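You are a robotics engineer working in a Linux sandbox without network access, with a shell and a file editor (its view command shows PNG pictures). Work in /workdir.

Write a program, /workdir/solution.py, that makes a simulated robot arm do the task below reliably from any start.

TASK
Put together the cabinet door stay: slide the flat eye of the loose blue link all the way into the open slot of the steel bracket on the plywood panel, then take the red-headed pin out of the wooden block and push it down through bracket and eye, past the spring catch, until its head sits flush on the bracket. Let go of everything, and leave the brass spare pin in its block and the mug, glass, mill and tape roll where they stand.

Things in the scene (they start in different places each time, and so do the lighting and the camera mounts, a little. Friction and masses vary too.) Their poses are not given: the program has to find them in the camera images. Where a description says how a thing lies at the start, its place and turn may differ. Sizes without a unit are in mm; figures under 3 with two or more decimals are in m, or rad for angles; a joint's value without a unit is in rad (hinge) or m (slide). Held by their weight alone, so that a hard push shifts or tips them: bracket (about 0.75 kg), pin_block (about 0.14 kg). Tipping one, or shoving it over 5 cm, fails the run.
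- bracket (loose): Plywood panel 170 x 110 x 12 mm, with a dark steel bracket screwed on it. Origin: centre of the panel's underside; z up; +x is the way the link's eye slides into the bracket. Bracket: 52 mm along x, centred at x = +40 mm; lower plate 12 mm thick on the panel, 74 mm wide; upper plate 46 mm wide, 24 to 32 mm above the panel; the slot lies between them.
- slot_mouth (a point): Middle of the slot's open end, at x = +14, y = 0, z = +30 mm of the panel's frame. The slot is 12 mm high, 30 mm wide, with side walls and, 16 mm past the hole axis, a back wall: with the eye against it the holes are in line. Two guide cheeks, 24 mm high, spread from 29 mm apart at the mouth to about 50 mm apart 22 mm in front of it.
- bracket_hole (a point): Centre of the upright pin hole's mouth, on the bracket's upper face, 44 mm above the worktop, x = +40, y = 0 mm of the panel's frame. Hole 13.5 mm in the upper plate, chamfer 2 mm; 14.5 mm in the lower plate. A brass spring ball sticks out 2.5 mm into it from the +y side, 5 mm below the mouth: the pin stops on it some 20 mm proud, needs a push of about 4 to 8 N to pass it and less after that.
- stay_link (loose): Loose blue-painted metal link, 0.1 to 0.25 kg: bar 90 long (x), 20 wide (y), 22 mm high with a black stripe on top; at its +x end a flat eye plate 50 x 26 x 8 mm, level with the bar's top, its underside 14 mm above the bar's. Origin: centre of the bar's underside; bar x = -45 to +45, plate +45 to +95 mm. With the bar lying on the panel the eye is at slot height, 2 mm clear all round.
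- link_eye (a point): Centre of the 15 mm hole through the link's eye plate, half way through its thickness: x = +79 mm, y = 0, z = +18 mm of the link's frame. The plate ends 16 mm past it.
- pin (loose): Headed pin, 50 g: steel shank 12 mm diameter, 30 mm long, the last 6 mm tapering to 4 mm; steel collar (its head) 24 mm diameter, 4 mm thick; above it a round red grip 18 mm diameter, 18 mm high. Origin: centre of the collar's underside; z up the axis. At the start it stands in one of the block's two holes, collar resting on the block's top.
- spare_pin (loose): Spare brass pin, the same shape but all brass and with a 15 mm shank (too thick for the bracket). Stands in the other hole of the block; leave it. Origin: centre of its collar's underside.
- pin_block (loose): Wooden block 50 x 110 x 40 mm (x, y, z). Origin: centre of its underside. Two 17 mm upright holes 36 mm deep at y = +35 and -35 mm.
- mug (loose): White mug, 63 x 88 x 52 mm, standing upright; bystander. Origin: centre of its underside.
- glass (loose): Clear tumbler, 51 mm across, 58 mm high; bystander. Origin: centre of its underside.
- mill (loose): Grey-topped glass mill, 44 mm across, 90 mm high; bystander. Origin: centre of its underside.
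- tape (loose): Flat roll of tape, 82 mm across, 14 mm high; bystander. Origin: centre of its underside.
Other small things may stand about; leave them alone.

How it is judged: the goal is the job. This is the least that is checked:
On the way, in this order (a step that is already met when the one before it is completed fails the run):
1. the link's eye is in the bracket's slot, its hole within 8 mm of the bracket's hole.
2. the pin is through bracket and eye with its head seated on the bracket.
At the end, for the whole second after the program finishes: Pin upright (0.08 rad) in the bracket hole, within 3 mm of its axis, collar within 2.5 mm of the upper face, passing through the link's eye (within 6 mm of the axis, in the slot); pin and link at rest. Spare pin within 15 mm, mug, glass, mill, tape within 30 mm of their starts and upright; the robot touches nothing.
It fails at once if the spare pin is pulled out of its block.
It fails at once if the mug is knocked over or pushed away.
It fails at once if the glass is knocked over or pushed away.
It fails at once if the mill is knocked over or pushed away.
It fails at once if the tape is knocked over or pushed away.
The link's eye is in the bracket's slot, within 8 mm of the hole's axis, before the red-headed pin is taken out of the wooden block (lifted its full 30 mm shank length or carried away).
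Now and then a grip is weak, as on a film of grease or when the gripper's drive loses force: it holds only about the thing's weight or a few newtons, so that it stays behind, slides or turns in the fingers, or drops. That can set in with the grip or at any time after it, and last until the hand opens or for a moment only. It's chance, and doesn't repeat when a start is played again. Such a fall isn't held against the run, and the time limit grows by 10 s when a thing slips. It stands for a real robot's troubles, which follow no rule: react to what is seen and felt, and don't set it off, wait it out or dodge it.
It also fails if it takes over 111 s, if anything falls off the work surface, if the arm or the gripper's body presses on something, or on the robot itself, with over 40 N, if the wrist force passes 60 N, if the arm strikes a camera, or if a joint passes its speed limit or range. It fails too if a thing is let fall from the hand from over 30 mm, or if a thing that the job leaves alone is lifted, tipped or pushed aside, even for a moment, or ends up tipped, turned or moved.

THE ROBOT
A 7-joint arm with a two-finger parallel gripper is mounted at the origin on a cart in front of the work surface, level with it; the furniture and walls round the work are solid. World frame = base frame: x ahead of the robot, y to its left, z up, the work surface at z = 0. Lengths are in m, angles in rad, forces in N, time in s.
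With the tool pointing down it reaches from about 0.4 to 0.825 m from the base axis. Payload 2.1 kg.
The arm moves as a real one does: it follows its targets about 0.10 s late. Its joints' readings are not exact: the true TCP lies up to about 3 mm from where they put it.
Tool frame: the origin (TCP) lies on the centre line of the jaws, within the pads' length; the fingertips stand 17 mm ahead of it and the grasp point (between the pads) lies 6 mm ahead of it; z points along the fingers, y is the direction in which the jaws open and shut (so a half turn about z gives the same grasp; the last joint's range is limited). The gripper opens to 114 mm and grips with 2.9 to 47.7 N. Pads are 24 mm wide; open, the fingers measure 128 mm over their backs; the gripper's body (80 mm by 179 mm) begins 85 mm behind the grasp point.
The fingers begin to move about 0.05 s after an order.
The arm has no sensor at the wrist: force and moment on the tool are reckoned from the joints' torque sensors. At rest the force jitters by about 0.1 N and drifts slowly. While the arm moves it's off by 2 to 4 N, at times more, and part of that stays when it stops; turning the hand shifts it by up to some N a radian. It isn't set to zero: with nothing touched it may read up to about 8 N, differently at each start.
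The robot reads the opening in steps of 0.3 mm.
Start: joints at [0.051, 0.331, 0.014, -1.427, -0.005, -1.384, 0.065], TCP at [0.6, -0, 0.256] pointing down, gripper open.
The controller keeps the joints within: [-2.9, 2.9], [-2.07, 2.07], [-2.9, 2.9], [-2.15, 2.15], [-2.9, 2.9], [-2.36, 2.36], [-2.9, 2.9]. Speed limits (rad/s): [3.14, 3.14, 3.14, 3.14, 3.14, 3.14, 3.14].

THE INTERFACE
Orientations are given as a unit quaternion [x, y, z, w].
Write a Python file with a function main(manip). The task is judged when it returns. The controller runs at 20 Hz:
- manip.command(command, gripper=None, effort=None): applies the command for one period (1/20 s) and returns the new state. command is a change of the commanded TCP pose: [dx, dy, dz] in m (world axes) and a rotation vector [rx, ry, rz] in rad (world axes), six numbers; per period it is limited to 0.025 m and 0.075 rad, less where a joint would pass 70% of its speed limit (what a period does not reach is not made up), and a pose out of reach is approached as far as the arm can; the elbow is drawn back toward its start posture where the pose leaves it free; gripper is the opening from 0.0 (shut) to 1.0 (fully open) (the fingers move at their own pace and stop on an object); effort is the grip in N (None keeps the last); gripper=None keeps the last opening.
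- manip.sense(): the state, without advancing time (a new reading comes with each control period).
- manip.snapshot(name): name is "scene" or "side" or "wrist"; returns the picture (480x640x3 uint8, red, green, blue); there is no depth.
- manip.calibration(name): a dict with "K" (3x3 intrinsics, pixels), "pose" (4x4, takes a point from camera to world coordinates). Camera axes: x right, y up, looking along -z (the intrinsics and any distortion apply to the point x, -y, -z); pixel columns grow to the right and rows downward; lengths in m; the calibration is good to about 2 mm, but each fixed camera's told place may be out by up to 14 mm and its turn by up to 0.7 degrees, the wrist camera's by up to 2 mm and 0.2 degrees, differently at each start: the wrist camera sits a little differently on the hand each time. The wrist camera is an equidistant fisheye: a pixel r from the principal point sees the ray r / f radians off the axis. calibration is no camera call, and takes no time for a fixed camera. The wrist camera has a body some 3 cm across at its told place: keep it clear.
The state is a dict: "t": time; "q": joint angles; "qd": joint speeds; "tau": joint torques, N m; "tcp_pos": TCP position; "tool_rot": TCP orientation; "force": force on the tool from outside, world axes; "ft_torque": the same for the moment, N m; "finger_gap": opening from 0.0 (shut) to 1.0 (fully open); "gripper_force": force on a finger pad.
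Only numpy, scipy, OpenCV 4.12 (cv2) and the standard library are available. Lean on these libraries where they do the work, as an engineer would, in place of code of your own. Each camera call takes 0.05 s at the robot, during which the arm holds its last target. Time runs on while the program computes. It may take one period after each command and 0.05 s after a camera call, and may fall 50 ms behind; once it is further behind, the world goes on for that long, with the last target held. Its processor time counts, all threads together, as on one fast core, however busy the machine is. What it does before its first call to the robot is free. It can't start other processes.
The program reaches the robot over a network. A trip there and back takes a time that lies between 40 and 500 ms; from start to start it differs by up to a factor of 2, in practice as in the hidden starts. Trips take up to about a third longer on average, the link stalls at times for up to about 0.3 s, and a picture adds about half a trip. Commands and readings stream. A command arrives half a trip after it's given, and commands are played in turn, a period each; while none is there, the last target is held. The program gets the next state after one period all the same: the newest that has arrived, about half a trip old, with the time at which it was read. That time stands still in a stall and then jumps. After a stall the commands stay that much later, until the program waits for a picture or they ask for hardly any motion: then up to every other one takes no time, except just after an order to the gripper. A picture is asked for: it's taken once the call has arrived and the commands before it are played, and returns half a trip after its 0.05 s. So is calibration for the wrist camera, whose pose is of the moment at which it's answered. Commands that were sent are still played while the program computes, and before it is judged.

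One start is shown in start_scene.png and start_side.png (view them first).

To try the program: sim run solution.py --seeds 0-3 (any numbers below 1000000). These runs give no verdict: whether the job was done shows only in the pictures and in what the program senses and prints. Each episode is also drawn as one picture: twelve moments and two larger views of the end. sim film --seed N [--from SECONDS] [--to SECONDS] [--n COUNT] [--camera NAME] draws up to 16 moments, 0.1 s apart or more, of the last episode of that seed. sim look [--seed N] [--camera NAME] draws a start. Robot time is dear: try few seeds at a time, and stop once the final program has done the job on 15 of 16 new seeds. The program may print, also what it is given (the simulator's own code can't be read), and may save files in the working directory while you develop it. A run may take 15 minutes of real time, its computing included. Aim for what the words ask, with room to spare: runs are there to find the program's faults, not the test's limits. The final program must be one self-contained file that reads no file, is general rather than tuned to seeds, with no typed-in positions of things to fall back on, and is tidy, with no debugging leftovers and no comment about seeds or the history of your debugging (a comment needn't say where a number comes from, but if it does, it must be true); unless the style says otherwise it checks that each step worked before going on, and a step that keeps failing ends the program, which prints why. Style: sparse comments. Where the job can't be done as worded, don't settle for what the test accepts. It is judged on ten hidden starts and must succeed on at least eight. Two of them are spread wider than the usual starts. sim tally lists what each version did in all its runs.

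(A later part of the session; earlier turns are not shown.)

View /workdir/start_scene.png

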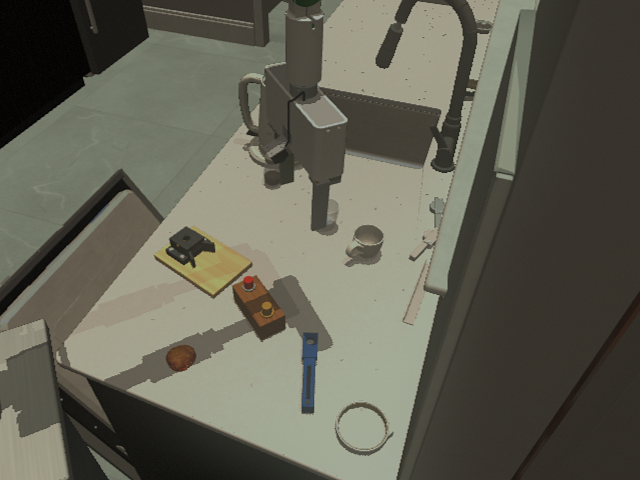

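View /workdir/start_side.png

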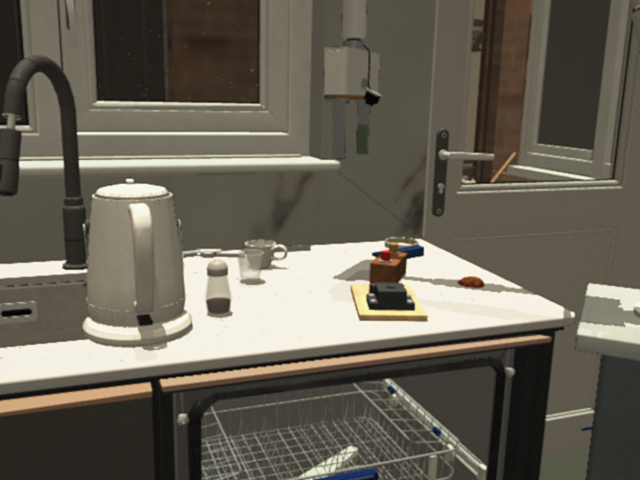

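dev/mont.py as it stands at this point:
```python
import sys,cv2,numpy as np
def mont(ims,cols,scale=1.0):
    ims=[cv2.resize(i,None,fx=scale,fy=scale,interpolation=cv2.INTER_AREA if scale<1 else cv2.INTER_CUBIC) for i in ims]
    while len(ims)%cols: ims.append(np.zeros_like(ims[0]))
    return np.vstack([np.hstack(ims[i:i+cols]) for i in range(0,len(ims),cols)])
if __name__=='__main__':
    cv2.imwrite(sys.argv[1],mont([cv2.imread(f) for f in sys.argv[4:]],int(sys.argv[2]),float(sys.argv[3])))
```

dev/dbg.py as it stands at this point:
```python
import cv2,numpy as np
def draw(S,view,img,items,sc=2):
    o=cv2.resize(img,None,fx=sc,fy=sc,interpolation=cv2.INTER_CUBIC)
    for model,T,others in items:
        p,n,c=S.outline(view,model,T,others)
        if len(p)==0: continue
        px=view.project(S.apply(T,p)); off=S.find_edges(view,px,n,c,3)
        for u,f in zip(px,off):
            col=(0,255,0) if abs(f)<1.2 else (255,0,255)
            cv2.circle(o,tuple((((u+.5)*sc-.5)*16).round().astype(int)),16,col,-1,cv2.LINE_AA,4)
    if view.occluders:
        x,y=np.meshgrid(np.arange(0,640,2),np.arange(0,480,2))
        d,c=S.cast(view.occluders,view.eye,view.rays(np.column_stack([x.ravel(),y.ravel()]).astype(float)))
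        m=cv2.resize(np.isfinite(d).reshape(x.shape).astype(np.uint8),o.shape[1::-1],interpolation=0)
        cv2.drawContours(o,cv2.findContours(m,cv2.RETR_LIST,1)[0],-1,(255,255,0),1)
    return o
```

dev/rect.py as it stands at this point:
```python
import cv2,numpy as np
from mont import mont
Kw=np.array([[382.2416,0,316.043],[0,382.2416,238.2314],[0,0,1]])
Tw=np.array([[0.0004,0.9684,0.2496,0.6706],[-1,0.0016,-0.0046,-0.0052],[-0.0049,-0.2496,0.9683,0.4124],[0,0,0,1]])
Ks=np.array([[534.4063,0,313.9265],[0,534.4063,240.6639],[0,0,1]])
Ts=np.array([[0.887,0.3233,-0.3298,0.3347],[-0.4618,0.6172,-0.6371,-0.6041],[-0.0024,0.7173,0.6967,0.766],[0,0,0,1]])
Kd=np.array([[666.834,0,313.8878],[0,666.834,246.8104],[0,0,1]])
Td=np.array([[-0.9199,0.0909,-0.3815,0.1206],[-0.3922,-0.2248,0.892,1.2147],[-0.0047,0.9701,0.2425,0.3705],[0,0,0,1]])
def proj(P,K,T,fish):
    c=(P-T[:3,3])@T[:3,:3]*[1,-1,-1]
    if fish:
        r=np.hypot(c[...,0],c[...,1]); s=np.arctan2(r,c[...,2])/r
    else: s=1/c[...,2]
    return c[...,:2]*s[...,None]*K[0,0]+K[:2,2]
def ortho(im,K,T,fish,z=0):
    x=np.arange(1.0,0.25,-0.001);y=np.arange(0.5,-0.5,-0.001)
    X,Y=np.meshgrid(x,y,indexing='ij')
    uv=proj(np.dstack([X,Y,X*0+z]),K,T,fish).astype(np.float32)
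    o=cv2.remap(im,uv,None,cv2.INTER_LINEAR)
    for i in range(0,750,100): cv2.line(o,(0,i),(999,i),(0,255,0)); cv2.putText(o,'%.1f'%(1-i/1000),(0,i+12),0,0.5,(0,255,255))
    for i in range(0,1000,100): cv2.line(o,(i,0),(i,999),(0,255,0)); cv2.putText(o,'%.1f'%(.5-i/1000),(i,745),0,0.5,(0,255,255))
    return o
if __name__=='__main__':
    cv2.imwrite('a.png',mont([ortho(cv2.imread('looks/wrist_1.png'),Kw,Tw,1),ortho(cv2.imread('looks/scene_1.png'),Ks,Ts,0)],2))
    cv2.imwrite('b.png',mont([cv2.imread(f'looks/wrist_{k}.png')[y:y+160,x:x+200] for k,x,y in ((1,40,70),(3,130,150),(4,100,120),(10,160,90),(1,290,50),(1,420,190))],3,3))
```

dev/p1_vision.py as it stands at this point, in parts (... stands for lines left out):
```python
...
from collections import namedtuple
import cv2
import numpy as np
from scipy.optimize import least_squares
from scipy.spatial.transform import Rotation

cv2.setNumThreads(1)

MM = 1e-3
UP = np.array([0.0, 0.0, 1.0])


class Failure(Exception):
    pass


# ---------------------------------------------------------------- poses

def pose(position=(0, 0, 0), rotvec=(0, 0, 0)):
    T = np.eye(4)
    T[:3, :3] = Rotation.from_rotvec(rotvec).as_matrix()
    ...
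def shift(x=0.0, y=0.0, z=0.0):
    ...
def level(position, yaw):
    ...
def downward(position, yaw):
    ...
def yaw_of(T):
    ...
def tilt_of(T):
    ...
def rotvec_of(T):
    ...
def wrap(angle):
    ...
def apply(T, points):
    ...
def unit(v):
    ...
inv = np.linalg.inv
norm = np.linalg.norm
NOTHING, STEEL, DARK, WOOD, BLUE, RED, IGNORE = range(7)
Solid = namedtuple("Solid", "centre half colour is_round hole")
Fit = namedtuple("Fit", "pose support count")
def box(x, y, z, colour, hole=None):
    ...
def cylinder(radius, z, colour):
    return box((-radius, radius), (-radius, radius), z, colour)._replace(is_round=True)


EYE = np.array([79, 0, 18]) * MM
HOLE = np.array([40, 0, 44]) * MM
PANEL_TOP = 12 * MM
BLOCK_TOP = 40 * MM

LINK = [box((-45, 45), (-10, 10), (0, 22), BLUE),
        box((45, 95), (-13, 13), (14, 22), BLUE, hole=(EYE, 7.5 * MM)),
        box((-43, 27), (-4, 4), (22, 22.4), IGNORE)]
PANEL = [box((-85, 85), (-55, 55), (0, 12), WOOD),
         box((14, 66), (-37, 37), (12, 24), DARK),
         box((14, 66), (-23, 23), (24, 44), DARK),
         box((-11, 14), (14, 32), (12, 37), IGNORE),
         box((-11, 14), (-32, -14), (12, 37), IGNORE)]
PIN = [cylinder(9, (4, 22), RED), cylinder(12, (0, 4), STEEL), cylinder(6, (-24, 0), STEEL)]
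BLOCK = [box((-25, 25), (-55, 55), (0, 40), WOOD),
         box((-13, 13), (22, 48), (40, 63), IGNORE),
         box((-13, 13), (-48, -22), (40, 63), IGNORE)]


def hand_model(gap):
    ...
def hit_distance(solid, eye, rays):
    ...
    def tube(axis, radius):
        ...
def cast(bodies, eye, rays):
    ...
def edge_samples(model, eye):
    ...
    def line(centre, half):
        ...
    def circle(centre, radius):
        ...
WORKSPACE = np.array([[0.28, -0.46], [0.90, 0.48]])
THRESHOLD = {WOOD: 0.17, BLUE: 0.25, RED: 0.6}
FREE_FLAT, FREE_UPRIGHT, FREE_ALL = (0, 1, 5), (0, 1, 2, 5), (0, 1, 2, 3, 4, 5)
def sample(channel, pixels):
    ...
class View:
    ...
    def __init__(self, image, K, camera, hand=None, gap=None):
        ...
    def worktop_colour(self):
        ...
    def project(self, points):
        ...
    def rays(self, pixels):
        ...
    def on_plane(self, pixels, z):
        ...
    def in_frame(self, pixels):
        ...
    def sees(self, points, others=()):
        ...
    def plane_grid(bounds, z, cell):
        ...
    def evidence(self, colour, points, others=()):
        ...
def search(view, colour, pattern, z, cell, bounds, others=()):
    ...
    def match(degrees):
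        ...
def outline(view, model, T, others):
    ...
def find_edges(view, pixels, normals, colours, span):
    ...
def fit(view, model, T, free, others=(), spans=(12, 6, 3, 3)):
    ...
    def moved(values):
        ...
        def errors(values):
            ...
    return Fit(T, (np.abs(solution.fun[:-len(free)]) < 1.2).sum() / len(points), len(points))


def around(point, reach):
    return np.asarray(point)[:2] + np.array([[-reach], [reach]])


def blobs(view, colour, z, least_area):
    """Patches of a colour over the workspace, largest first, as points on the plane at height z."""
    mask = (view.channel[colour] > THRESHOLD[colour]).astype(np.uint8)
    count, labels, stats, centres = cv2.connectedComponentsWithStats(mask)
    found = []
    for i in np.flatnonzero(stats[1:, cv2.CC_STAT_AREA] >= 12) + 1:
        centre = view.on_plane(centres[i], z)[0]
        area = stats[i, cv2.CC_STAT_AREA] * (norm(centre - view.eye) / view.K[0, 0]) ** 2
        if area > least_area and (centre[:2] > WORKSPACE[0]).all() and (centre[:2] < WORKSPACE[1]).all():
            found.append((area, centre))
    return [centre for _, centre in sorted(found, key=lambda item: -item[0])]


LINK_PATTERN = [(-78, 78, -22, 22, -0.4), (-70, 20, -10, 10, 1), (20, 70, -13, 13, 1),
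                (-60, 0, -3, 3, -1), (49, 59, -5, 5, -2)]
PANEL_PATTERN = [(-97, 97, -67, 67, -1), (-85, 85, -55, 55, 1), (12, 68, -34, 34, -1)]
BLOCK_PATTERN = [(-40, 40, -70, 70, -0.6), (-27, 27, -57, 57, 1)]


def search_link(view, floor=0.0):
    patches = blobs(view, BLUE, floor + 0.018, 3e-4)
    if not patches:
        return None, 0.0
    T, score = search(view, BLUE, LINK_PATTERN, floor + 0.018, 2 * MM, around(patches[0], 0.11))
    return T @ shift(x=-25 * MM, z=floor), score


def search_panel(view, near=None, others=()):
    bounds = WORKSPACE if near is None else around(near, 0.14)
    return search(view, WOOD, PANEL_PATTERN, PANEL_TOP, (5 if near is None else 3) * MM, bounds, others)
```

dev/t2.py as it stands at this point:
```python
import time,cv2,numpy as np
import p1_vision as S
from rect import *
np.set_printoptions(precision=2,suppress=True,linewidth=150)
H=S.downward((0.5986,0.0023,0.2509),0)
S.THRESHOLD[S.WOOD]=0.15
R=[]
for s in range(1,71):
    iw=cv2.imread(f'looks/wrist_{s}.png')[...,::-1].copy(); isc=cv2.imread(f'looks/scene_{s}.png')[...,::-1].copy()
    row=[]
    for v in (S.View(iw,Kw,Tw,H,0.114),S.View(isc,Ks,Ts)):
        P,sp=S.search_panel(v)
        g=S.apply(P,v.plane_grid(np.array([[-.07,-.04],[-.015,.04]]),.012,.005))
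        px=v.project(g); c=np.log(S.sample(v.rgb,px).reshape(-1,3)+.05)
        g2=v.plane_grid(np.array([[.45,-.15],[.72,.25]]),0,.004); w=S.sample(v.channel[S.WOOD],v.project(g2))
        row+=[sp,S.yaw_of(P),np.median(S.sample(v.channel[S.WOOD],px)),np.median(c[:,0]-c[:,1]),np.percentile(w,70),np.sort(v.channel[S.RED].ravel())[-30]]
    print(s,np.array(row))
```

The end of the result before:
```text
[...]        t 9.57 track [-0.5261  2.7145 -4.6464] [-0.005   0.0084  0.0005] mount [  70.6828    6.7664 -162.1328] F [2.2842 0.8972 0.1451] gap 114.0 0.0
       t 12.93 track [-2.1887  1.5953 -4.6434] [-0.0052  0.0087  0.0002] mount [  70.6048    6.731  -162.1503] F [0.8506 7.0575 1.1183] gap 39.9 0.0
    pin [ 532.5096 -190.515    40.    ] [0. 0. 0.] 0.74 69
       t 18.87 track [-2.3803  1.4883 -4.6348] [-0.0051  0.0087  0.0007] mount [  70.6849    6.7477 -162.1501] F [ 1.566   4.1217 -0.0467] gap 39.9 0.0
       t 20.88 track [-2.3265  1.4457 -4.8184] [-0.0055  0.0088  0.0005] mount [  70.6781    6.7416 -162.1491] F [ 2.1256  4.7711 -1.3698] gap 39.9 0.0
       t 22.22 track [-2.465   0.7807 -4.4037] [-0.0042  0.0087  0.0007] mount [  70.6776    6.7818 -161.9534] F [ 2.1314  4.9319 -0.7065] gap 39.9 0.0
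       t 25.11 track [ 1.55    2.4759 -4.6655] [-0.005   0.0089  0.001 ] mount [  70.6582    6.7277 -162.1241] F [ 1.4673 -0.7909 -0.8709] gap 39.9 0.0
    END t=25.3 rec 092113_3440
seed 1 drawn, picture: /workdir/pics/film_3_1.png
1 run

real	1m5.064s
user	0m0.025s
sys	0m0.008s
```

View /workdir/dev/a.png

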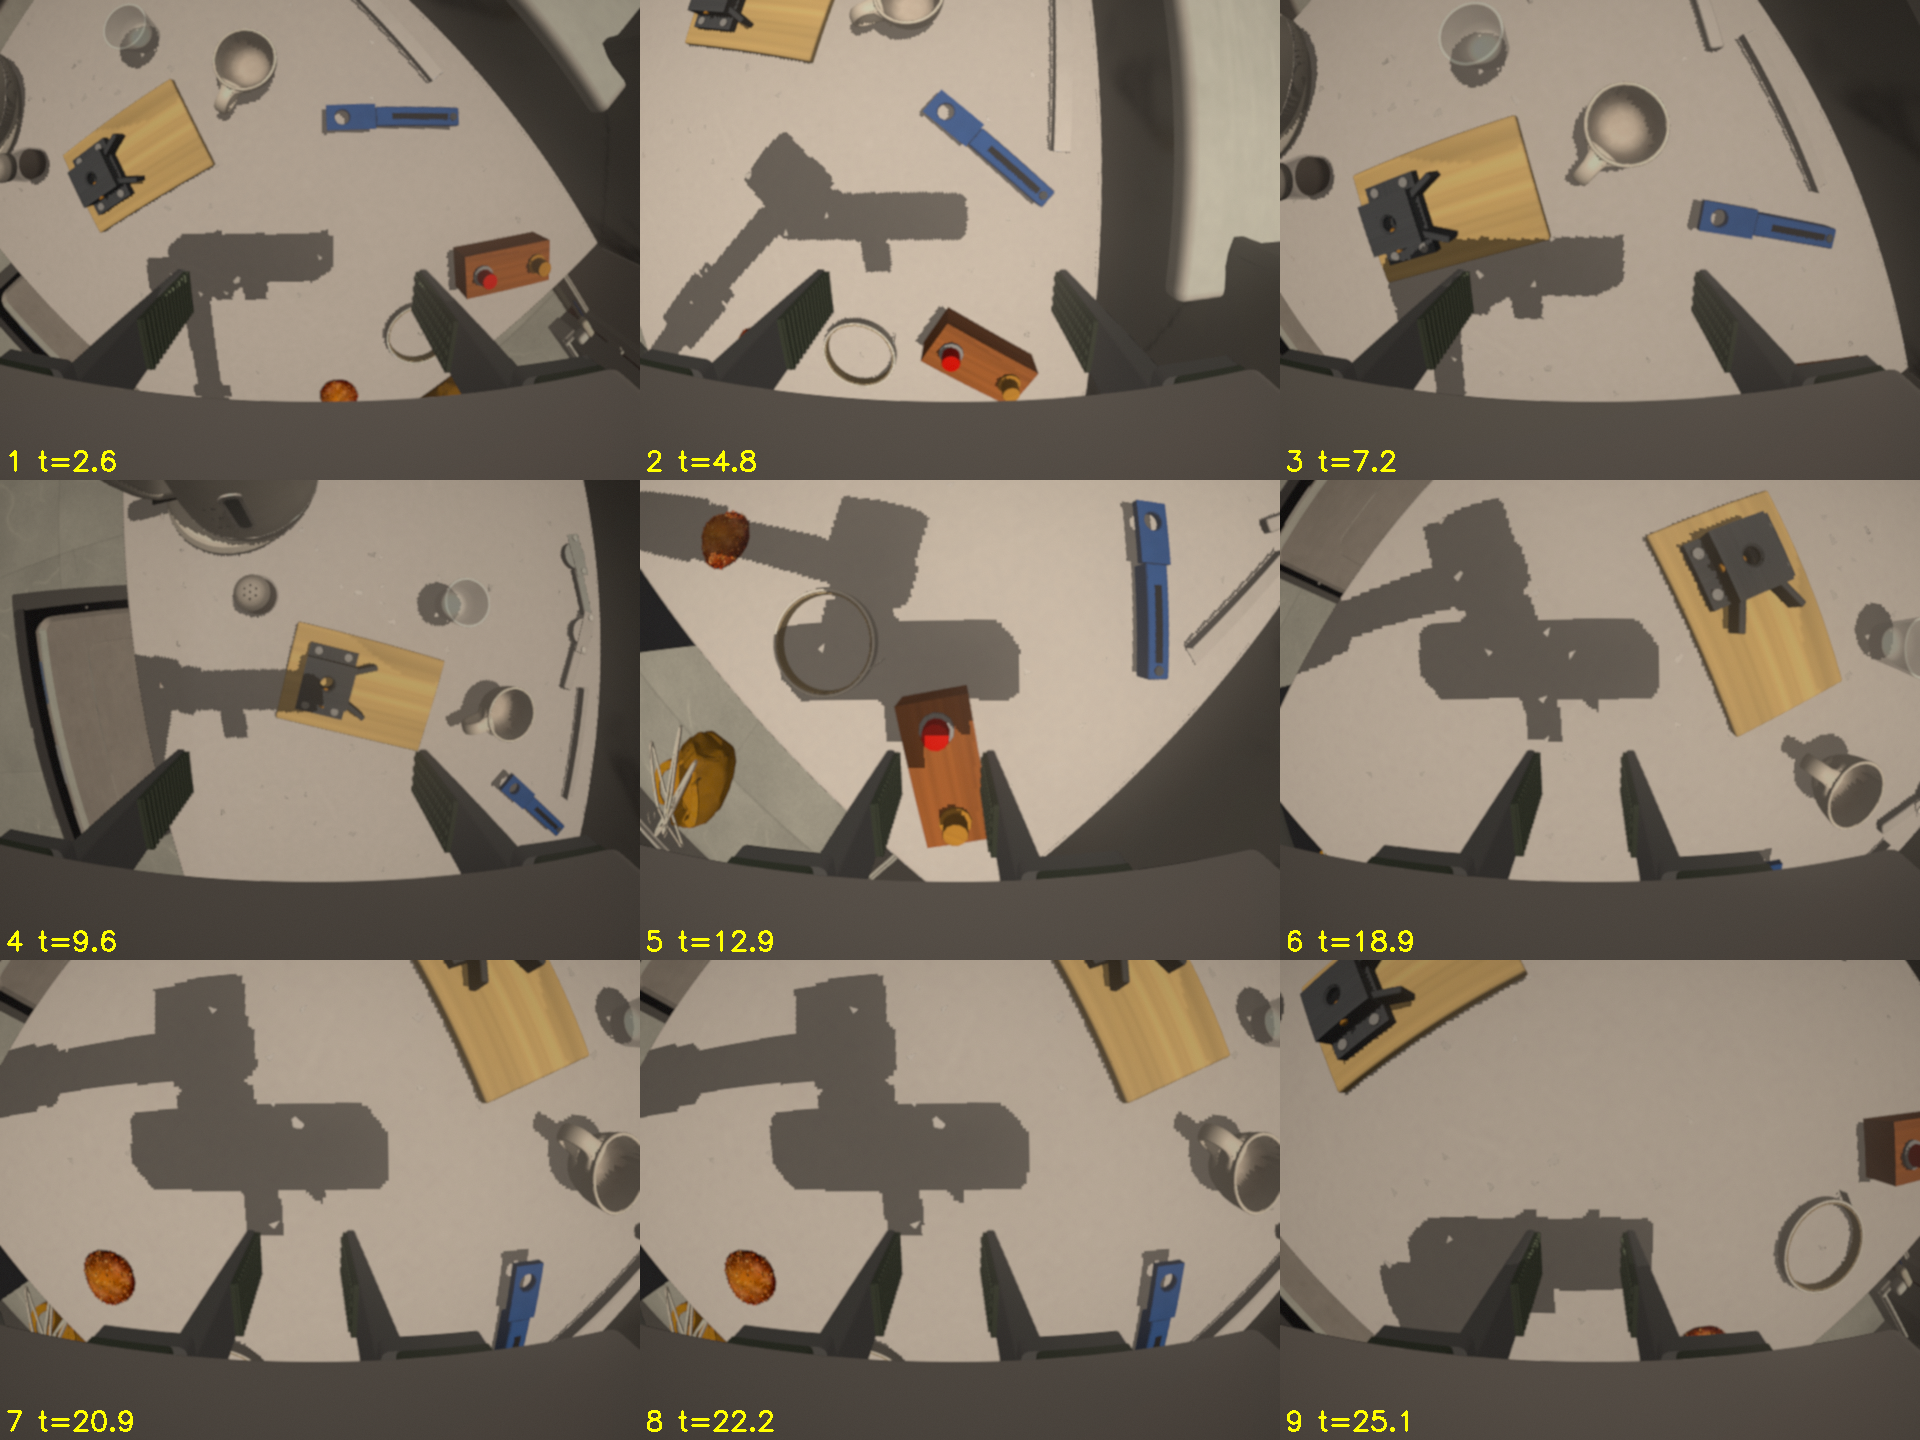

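```bash
cd /workdir/dev; cat > t4.py <<'E'
import pickle,glob,numpy as np,sys
import p1_vision as S
from scipy.spatial.transform import Rotation as R
np.set_printoptions(precision=4,suppress=True,linewidth=150)
log,shots,cals=pickle.load(open(glob.glob('rec/*092113*')[-1],'rb'))
for l in log:
    s=l[3]
    if 14.2<s['t']<16.3: print('%.2f'%s['t'],l[1],s['tcp_pos'],'%.1f %.2f'%(s['finger_gap']*114,s['gripper_force']),s['force'])
H=lambda s:S.pose(s['tcp_pos'],R.from_quat(s['tool_rot']).as_rotvec())
mount=S.inv(H(cals[1][2]))@cals[1][1]['pose']
V=[S.View(im,cals[1][1]['K'],H(s)@mount,H(s),s['finger_gap']*.114) if n=='wrist' else None for n,im,s,k in shots]
n=np.array([.7071,-.7071,0]); t=np.array([.7071,.7071,0])
def edge(v,rows,c0,c1):
    o=[]
    for r in rows:
        g=v.rgb[r,c0:c1].sum(1); o.append((c0+np.argmin(np.diff(g))+.5,r))
    return np.array(o)
for v,px in ((V[2],edge(V[2],range(20,380,40),435,490)),(V[4],edge(V[4],range(20,340,40),575,620))):
    P=v.on_plane(px,0); print(np.c_[P@n,P@t].T)
def tri(pairs):
    A=0;b=0
    for v,p in pairs:
        d=v.rays(np.array([p],float))[0]; M=np.eye(3)-np.outer(d,d); A=A+M; b=b+M@v.eye
    x=np.linalg.solve(A,b); return x,x@n,x@t
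print('sill front corner',tri([(V[1],(603,111)),(V[2],(532,300))]))
print('sill back corner',tri([(V[1],(626,85)),(V[2],(585,297))]))
print('notch',tri([(V[1],(603,45)),(V[2],(592,238))]))
for z in (.14,.16,.18):
  P=V[2].on_plane(np.array([[531,30.],[534,150],[528,280]]),z); print(z,P@n)
print('kettle',V[4].on_plane(np.array([[170,45.],[236,75],[305,42]]),0.0),V[4].on_plane(np.array([[225,20.]]),0.17))
E
python3 t4.py; cd ..; sim film --seed 1 --from 13.8 --to 16.5 --n 9 --camera wrist
```

```text
14.22 None [ 0.5336 -0.1929  0.0686] 39.9 0.00 [2.361  6.9894 0.8453]
14.27 None [ 0.5337 -0.1929  0.0686] 39.9 0.00 [2.094  6.9514 0.7069]
14.32 None [ 0.5338 -0.1929  0.0686] 39.9 0.00 [1.5533 6.7617 0.5468]
14.38 0.0 [ 0.5338 -0.1928  0.0686] 39.9 0.00 [1.3908 6.8164 0.5128]
14.43 None [ 0.5338 -0.1928  0.0686] 39.9 0.00 [1.4613 6.7084 0.3553]
14.47 None [ 0.5338 -0.1928  0.0686] 39.9 0.00 [1.2676 6.7269 0.3462]
14.53 None [ 0.5338 -0.1928  0.0686] 39.9 0.00 [1.0866 6.8003 0.2969]
14.57 None [ 0.5338 -0.1928  0.0686] 39.9 0.00 [1.3004 6.836  0.3636]
14.62 None [ 0.5338 -0.1928  0.0686] 36.2 0.00 [1.3014 6.8888 0.2702]
14.68 None [ 0.5338 -0.1928  0.0686] 30.7 0.00 [1.3461 6.906  0.2252]
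14.72 None [ 0.5338 -0.1929  0.0686] 24.1 0.00 [1.3277 6.8785 0.3817]
14.78 None [ 0.5339 -0.1929  0.0686] 17.5 6.68 [ 2.1444  7.0178 -0.27  ]
14.82 None [ 0.5339 -0.1929  0.0686] 16.9 30.00 [1.5869 6.8207 0.2673]
14.88 None [ 0.5339 -0.1929  0.0686] 16.9 30.00 [1.6874 7.1481 0.1554]
14.93 None [ 0.5339 -0.1929  0.0686] 16.9 30.00 [1.4841 7.1428 0.3385]
14.97 None [ 0.5339 -0.1929  0.0686] 17.2 16.80 [1.6132 7.1344 0.4854]
15.03 None [ 0.5339 -0.1929  0.0686] 17.8 3.65 [1.6148 6.8298 0.2874]
15.07 None [ 0.5339 -0.1929  0.0686] 17.8 2.72 [1.5537 6.981  0.2858]
15.12 None [ 0.5339 -0.1929  0.0686] 17.8 2.57 [1.3223 6.5711 1.0687]
15.17 None [ 0.5339 -0.1929  0.0685] 17.8 2.55 [1.2959 6.5685 0.8771]
15.22 None [ 0.5339 -0.1929  0.0685] 17.8 2.55 [1.4373 6.6517 0.5277]
15.27 None [ 0.5339 -0.1929  0.0685] 17.8 2.55 [1.5116 6.7249 0.4329]
15.32 None [ 0.5322 -0.1923  0.069 ] 17.8 2.55 [ 2.2832  5.5517 -1.9752]
15.38 None [ 0.5313 -0.192   0.0718] 17.8 2.55 [ 2.3582  5.2664 -1.7392]
15.43 None [ 0.5314 -0.1922  0.0766] 17.5 2.52 [ 2.1708  5.7742 -1.6333]
15.47 None [ 0.5318 -0.1923  0.0822] 8.6 0.00 [ 1.3652  5.3518 -1.4141]
15.53 None [ 0.5326 -0.1925  0.0877] 2.9 0.00 [ 0.8686  6.916  -2.8664]
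15.57 None [ 0.5332 -0.1926  0.0932] 1.1 0.00 [ 0.3685  5.4252 -3.1534]
15.62 None [ 0.5336 -0.1927  0.0976] 0.6 0.00 [-0.2815  5.3762 -3.1971]
15.67 None [ 0.5339 -0.1928  0.1028] 0.6 0.00 [ 1.2738  6.4761 -1.2683]
15.72 None [ 0.5339 -0.1928  0.1088] 0.6 0.00 [ 0.1026  6.7776 -2.2772]
15.78 None [ 0.534  -0.1928  0.1138] 0.6 0.00 [ 0.8483  6.5818 -3.7387]
15.82 None [ 0.534  -0.1928  0.1179] 0.6 0.00 [ 0.5897  7.4497 -3.5251]
15.88 None [ 0.5342 -0.193   0.1228] 0.6 0.00 [-0.3432  5.5603 -1.6587]
15.93 None [ 0.5344 -0.193   0.1255] 0.6 0.00 [-0.0562  7.5861 -1.9552]
15.97 None [ 0.5343 -0.1929  0.1267] 0.6 0.00 [-0.1891  5.6719 -2.1664]
16.02 None [ 0.5339 -0.1926  0.1276] 0.6 0.00 [-0.3881  5.1211 -0.434 ]
16.07 None [ 0.5333 -0.19    0.1284] 0.6 0.00 [ 1.4124  2.9865 -0.3345]
16.12 None [ 0.5318 -0.1844  0.1283] 0.6 0.00 [ 2.6832  3.4368 -1.1792]
16.18 None [ 0.5303 -0.1763  0.128 ] 0.6 0.00 [ 0.5543  4.8218 -0.3023]
16.22 None [ 0.529  -0.1676  0.1277] 0.6 0.00 [1.2608 4.5871 0.587 ]
16.27 None [ 0.5274 -0.1529  0.1276] 0.6 0.00 [ 2.8513  6.2816 -1.2784]
[[0.666  0.6669 0.6668 0.668  0.668  0.6682 0.6683 0.6697 0.6564]
 [0.5694 0.5258 0.4841 0.4435 0.403  0.3617 0.3188 0.273  0.2245]]
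[[0.6643 0.6664 0.6665 0.6664 0.6661 0.6675 0.6687 0.6675]
 [0.8541 0.7959 0.7395 0.6842 0.6289 0.5723 0.5133 0.4508]]
sill front corner (array([ 0.7001, -0.1808,  0.218 ]), np.float64(0.6228240404705565), np.float64(0.36719283684287635))
sill back corner (array([ 0.7354, -0.2517,  0.1716]), np.float64(0.6979950382065113), np.float64(0.3420279748874954))
notch (array([ 0.7537, -0.2039,  0.1944]), np.float64(0.6771265817827571), np.float64(0.3887777948439038))
0.14 [0.6684 0.666  0.6686]
0.16 [0.6553 0.6532 0.6556]
0.18 [0.6423 0.6404 0.6425]
kettle [[0.6692 0.4998 0.    ]
 [0.6875 0.4097 0.    ]
 [0.7652 0.3739 0.    ]] [[0.7097 0.3942 0.17  ]]
picture: /workdir/pics/part_0_1.png
```

```bash
cd /workdir; f=$(sim look --seed 1 --camera side | sed 's/picture: //'); cp $f dev/looks/side_1.png; cd dev; python3 - <<'E'
import cv2,numpy as np,pickle,glob
from mont import mont
log,shots,cals=pickle.load(open(glob.glob('rec/*092113*')[-1],'rb'))
g=lambda i:(255*(i/255.)**0.6).astype(np.uint8)
a=cv2.imread('looks/side_1.png'); b=cv2.imread('looks/scene_1.png')
cv2.imwrite('a.png',mont([g(a[110:290,260:500]),g(b[170:350,340:580]),g(shots[1][1][0:180,400:640,::-1]),g(shots[2][1][170:350,400:640,::-1])],2,4))
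E
```

View /workdir/dev/a.png

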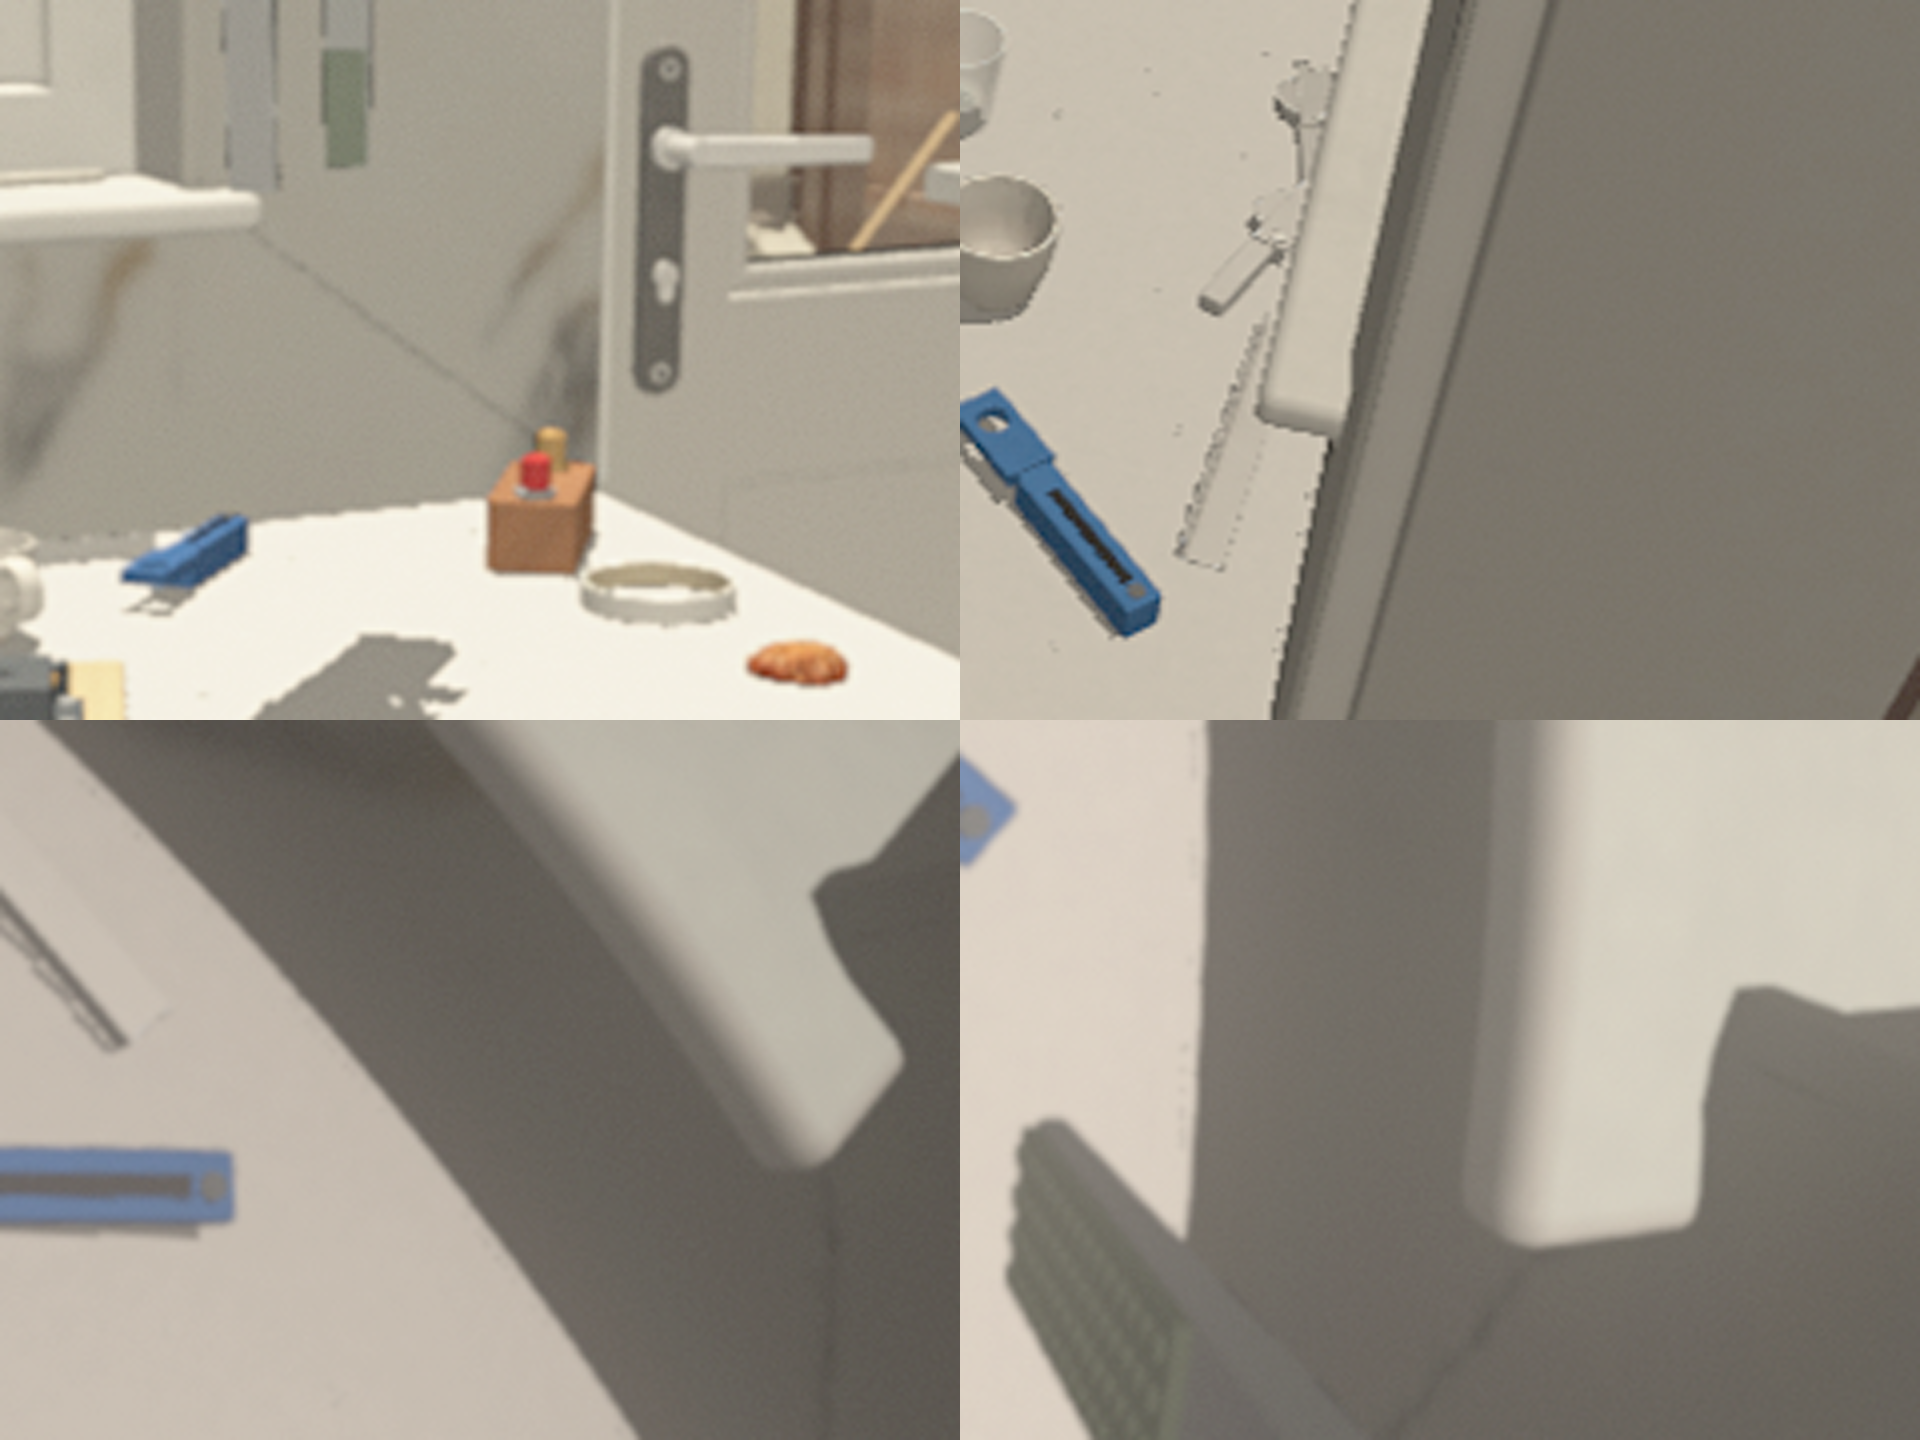

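```bash
cd /workdir/dev; cat >> t4.py <<'E'
print('-----')
sc=S.View(shots[0][1],cals[0][1]['K'],cals[0][1]['pose']); sd=S.View(shots[0][1],cals[2][1]['K'],cals[2][1]['pose'])
pin=np.array([[0.5325,-0.1905,0.062]])
print('pin px side',sd.project(pin),'seen',260+536/4-.5,110+455/4-.5)
dsd=sd.project(pin)[0]-[260+536/4-.5,110+455/4-.5]
for pairs in ([(V[1],(604.5,108.7)),(V[2],(542,299)),(sc,(417,270.5)),(sd,np.array([322,160.2])+dsd)],[(V[1],(604.5,108.7)),(V[2],(542,299)),(sd,np.array([322,160.2])+dsd)],[(V[1],(604.5,108.7)),(V[2],(542,299))]): print(tri(pairs))
print('back',tri([(V[1],(625.5,85)),(V[2],(583,295))]), tri([(V[1],(603,43)),(V[2],(594,237.5))]))
for z in (.16,.17,.18,.19): print(z,V[2].on_plane(np.array([[584.5,280],[538,290.],[527,290]]),z)@n)
E
python3 t4.py | sed -n '/-----/,$p'
```

```text
-----
pin px side [[391.8072 222.5147]] seen 393.5 223.25
(array([ 0.7086, -0.205 ,  0.1935]), np.float64(0.646010772337952), np.float64(0.35604213589798356))
(array([ 0.7081, -0.2042,  0.1939]), np.float64(0.6450457850914828), np.float64(0.3563076357265451))
(array([ 0.7111, -0.2246,  0.1712]), np.float64(0.6616112816418345), np.float64(0.3440036886133824))
back (array([ 0.7321, -0.2393,  0.1824]), np.float64(0.6868515922317047), np.float64(0.348462603093118)) (array([ 0.7582, -0.2108,  0.1872]), np.float64(0.685172216463126), np.float64(0.387062706502453))
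0.16 [0.7065 0.665  0.6559]
0.17 [0.6975 0.658  0.6493]
0.18 [0.6885 0.651  0.6428]
0.19 [0.6795 0.6441 0.6362]
```

```bash
cd /workdir/dev; cat > lib.py <<'E'
import pickle,glob,numpy as np,cv2
from scipy.spatial.transform import Rotation as R
from mont import mont
from dbg import draw
np.set_printoptions(precision=4,suppress=True,linewidth=160)
def load(S,tag):
    log,shots,cals=pickle.load(open(sorted(glob.glob('/workdir/dev/rec/*%s*'%tag))[-1],'rb'))
    H=lambda s:S.pose(s['tcp_pos'],R.from_quat(s['tool_rot']).as_rotvec())
    C={c[0]:c for c in cals[::-1]}
    mount=S.inv(H(C['wrist'][2]))@C['wrist'][1]['pose']
    V=[S.View(im,C[n][1]['K'],H(s)@mount,H(s),s['finger_gap']*.114) if n=='wrist' else S.View(im,C[n][1]['K'],C[n][1]['pose']) for n,im,s,k in shots]
    return log,[s[1] for s in shots],V
def crop(o,u,sc,r=60):
    u=np.clip(u,r,[640-r,480-r]); x,y=(np.array(u)*sc).astype(int); return o[y-r*sc:y+r*sc,x-r*sc:x+r*sc,::-1]
gam=lambda i:(255*(i/255.)**0.6).astype(np.uint8)
E
cat > t5.py <<'E'
import p1_vision as S
from lib import *
log,I,V=load(S,'091436'); out=[]
for i,p in ((10,(.5647,-.1136,.04)),(11,(.5647,-.1136,.04)),(12,(.5647,-.1136,.04)),(14,None),(16,(.5615,.147,.044))):
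    v=V[i]; T=S.level(p,0) if p else S.level(S.apply(v.hand,[0,0,.0236]),0)
    f=S.fit(v,S.PIN,T,(0,1)); print(f.pose[:3,3],f.support)
    out.append(crop(draw(S,v,gam(I[i]),[(S.PIN,f.pose,())],5),v.project(f.pose[:3,3]),5))
v=V[3]; f=S.fit(v,S.LINK,S.level((.619,-.0445,0),-.097),S.FREE_UPRIGHT)
g=S.apply(f.pose,v.plane_grid(np.array([[-.06,-.03],[.06,.03]]),.022,.0002))
o=S.sample(gam(I[3]),v.project(g))[...,::-1].copy()
for x in range(0,600,50): cv2.line(o,(x,0),(x,60),(0,255,0)); cv2.putText(o,str(x//5-60),(x,75),0,.4,(0,255,0))
for y in range(100,201,25): cv2.line(o,(0,y),(30,y),(0,255,0))
out.append(np.vstack([o[:300,:600],o[:300,:600]]))
cv2.imwrite('a.png',mont(out,3))
E
python3 t5.py
```

View /workdir/dev/a.png

```text
[ 0.5647 -0.1136  0.04  ] 0.7424242424242424
[ 0.5643 -0.1142  0.04  ] 0.6842105263157895
[ 0.5644 -0.1145  0.04  ] 0.5294117647058824
[0.5647 0.1456 0.083 ] 0.7027027027027027
[0.5623 0.1464 0.044 ] 0.8356164383561644
```

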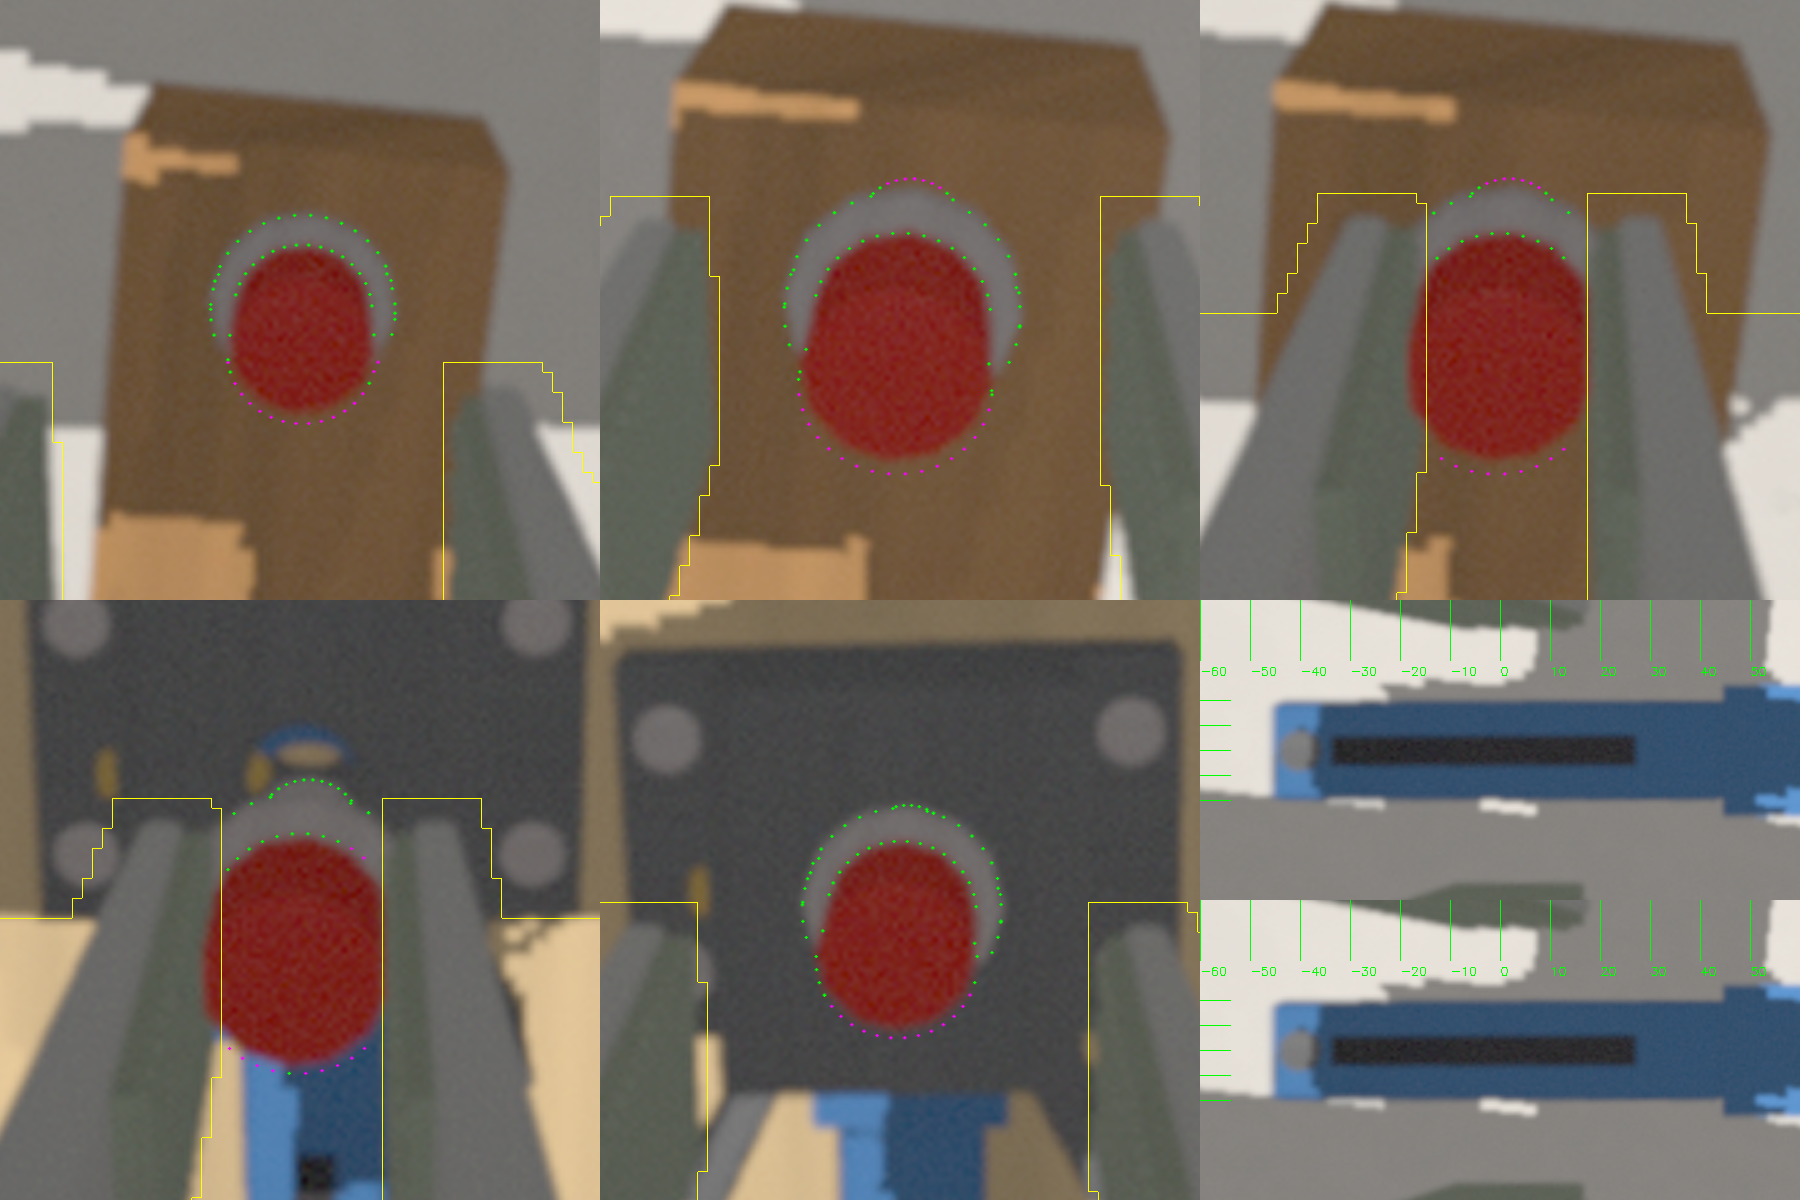

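```bash
cd /workdir/dev; python3 - <<'E'
s=open('p1_vision.py').read()
s=s.replace("""        box((-43, 27), (-4, 4), (22, 22.4), IGNORE)]""","""        box((-33.5, 26.5), (-3, 3), (22, 22.2), DARK),
        box((-43.5, -36.5), (-3.5, 3.5), (22, 22.5), IGNORE)]""")
s=s.replace("PIN = [cylinder(9, (4, 22), RED), cylinder(12, (0, 4), STEEL), cylinder(6, (-24, 0), STEEL)]",
"""PIN = [cylinder(8.8, (4, 19.5), RED), cylinder(6.5, (19.5, 22), RED),
       cylinder(12, (0, 4), STEEL), cylinder(6, (-24, 0), STEEL)]""")
s=s.replace('''class Failure(Exception):
    pass
''','''class Setback(Exception):
    """A step did not work; another try may."""
''')
s=s[:s.index('def blobs')]+'''def blobs(view, colour, z, least_area):
    """Patches of a colour over the workspace, largest first, as points on the plane at height z."""
    channel = view.channel[colour]
    count, labels, stats, centres = cv2.connectedComponentsWithStats((channel > THRESHOLD[colour]).astype(np.uint8))
    found = []
    for i in np.flatnonzero(stats[1:, cv2.CC_STAT_AREA] >= 12) + 1:
        centre = view.on_plane(centres[i], z)[0]
        area = stats[i, cv2.CC_STAT_AREA] * (norm(centre - view.eye) / view.K[0, 0]) ** 2
        if area > least_area and (centre[:2] > WORKSPACE[0]).all() and (centre[:2] < WORKSPACE[1]).all():
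            found.append((area * channel[labels == i].mean() ** 3, centre))
    return [centre for _, centre in sorted(found, key=lambda item: -item[0])]


LINK_PATTERN = [(-78, 78, -22, 22, -0.4), (-70, 20, -10, 10, 1), (20, 70, -13, 13, 1),
                (-58, 1, -3, 3, -1), (49, 59, -5, 5, -2)]
PANEL_PATTERN = [(-97, 97, -67, 67, -1), (-85, 85, -55, 55, 1), (12, 68, -34, 34, -1)]
BLOCK_PATTERN = [(-40, 40, -70, 70, -0.6), (-27, 27, -57, 57, 1)]


def search_link(view, near, floor=0.0, others=()):
    T, score = search(view, BLUE, LINK_PATTERN, floor + 0.018, 2 * MM, around(near, 0.11), others)
    return T @ shift(x=-25 * MM, z=floor), score


def search_panel(view, near=None, others=()):
    bounds = WORKSPACE if near is None else around(near, 0.14)
    return search(view, WOOD, PANEL_PATTERN, PANEL_TOP, (5 if near is None else 3) * MM, bounds, others)
'''
s=s.replace("largest first","the clearest first").replace("RED: 0.6}","RED: 0.45}")
open('p1_vision.py','w').write(s)
E
cat > t6.py <<'E'
import p1_vision as S
from lib import *
from rect import *
H=S.downward((0.5986,0.0023,0.2509),0)
for s in range(1,71):
    iw=cv2.imread(f'looks/wrist_{s}.png')[...,::-1].copy(); isc=cv2.imread(f'looks/scene_{s}.png')[...,::-1].copy()
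    w=S.View(iw,Kw,Tw,H,0.114); v=S.View(isc,Ks,Ts)
    a,b=S.blobs(v,S.RED,.055,6e-5),S.blobs(w,S.RED,.055,6e-5)
    if len(a)!=1 or len(b)!=1 or np.linalg.norm(a[0]-b[0])>.05: print(s,[x[:2] for x in a],[x[:2] for x in b])
    a=S.blobs(v,S.BLUE,.018,3e-4)
    if len(a)!=1: print('blue',s,a)
E
python3 t6.py; python3 t5.py
```

```text
5 [array([ 0.4358, -0.1894])] []
13 [array([ 0.4908, -0.1435])] []
22 [array([ 0.5746, -0.1341]), array([ 0.358 , -0.0886])] [array([ 0.56  , -0.1409])]
32 [array([ 0.5294, -0.1169])] []
33 [array([ 0.5292, -0.1374])] []
35 [array([ 0.4742, -0.146 ])] []
53 [array([ 0.5236, -0.1201])] []
55 [] [array([0.5387, 0.0044])]
58 [array([ 0.5478, -0.0936])] []
59 [array([ 0.5425, -0.1256])] []
[ 0.5646 -0.1135  0.04  ] 0.9850746268656716
[ 0.5643 -0.1141  0.04  ] 0.9066666666666666
[ 0.5644 -0.1144  0.04  ] 0.75
[0.5646 0.1454 0.083 ] 1.0
[0.5622 0.1464 0.044 ] 1.0
```

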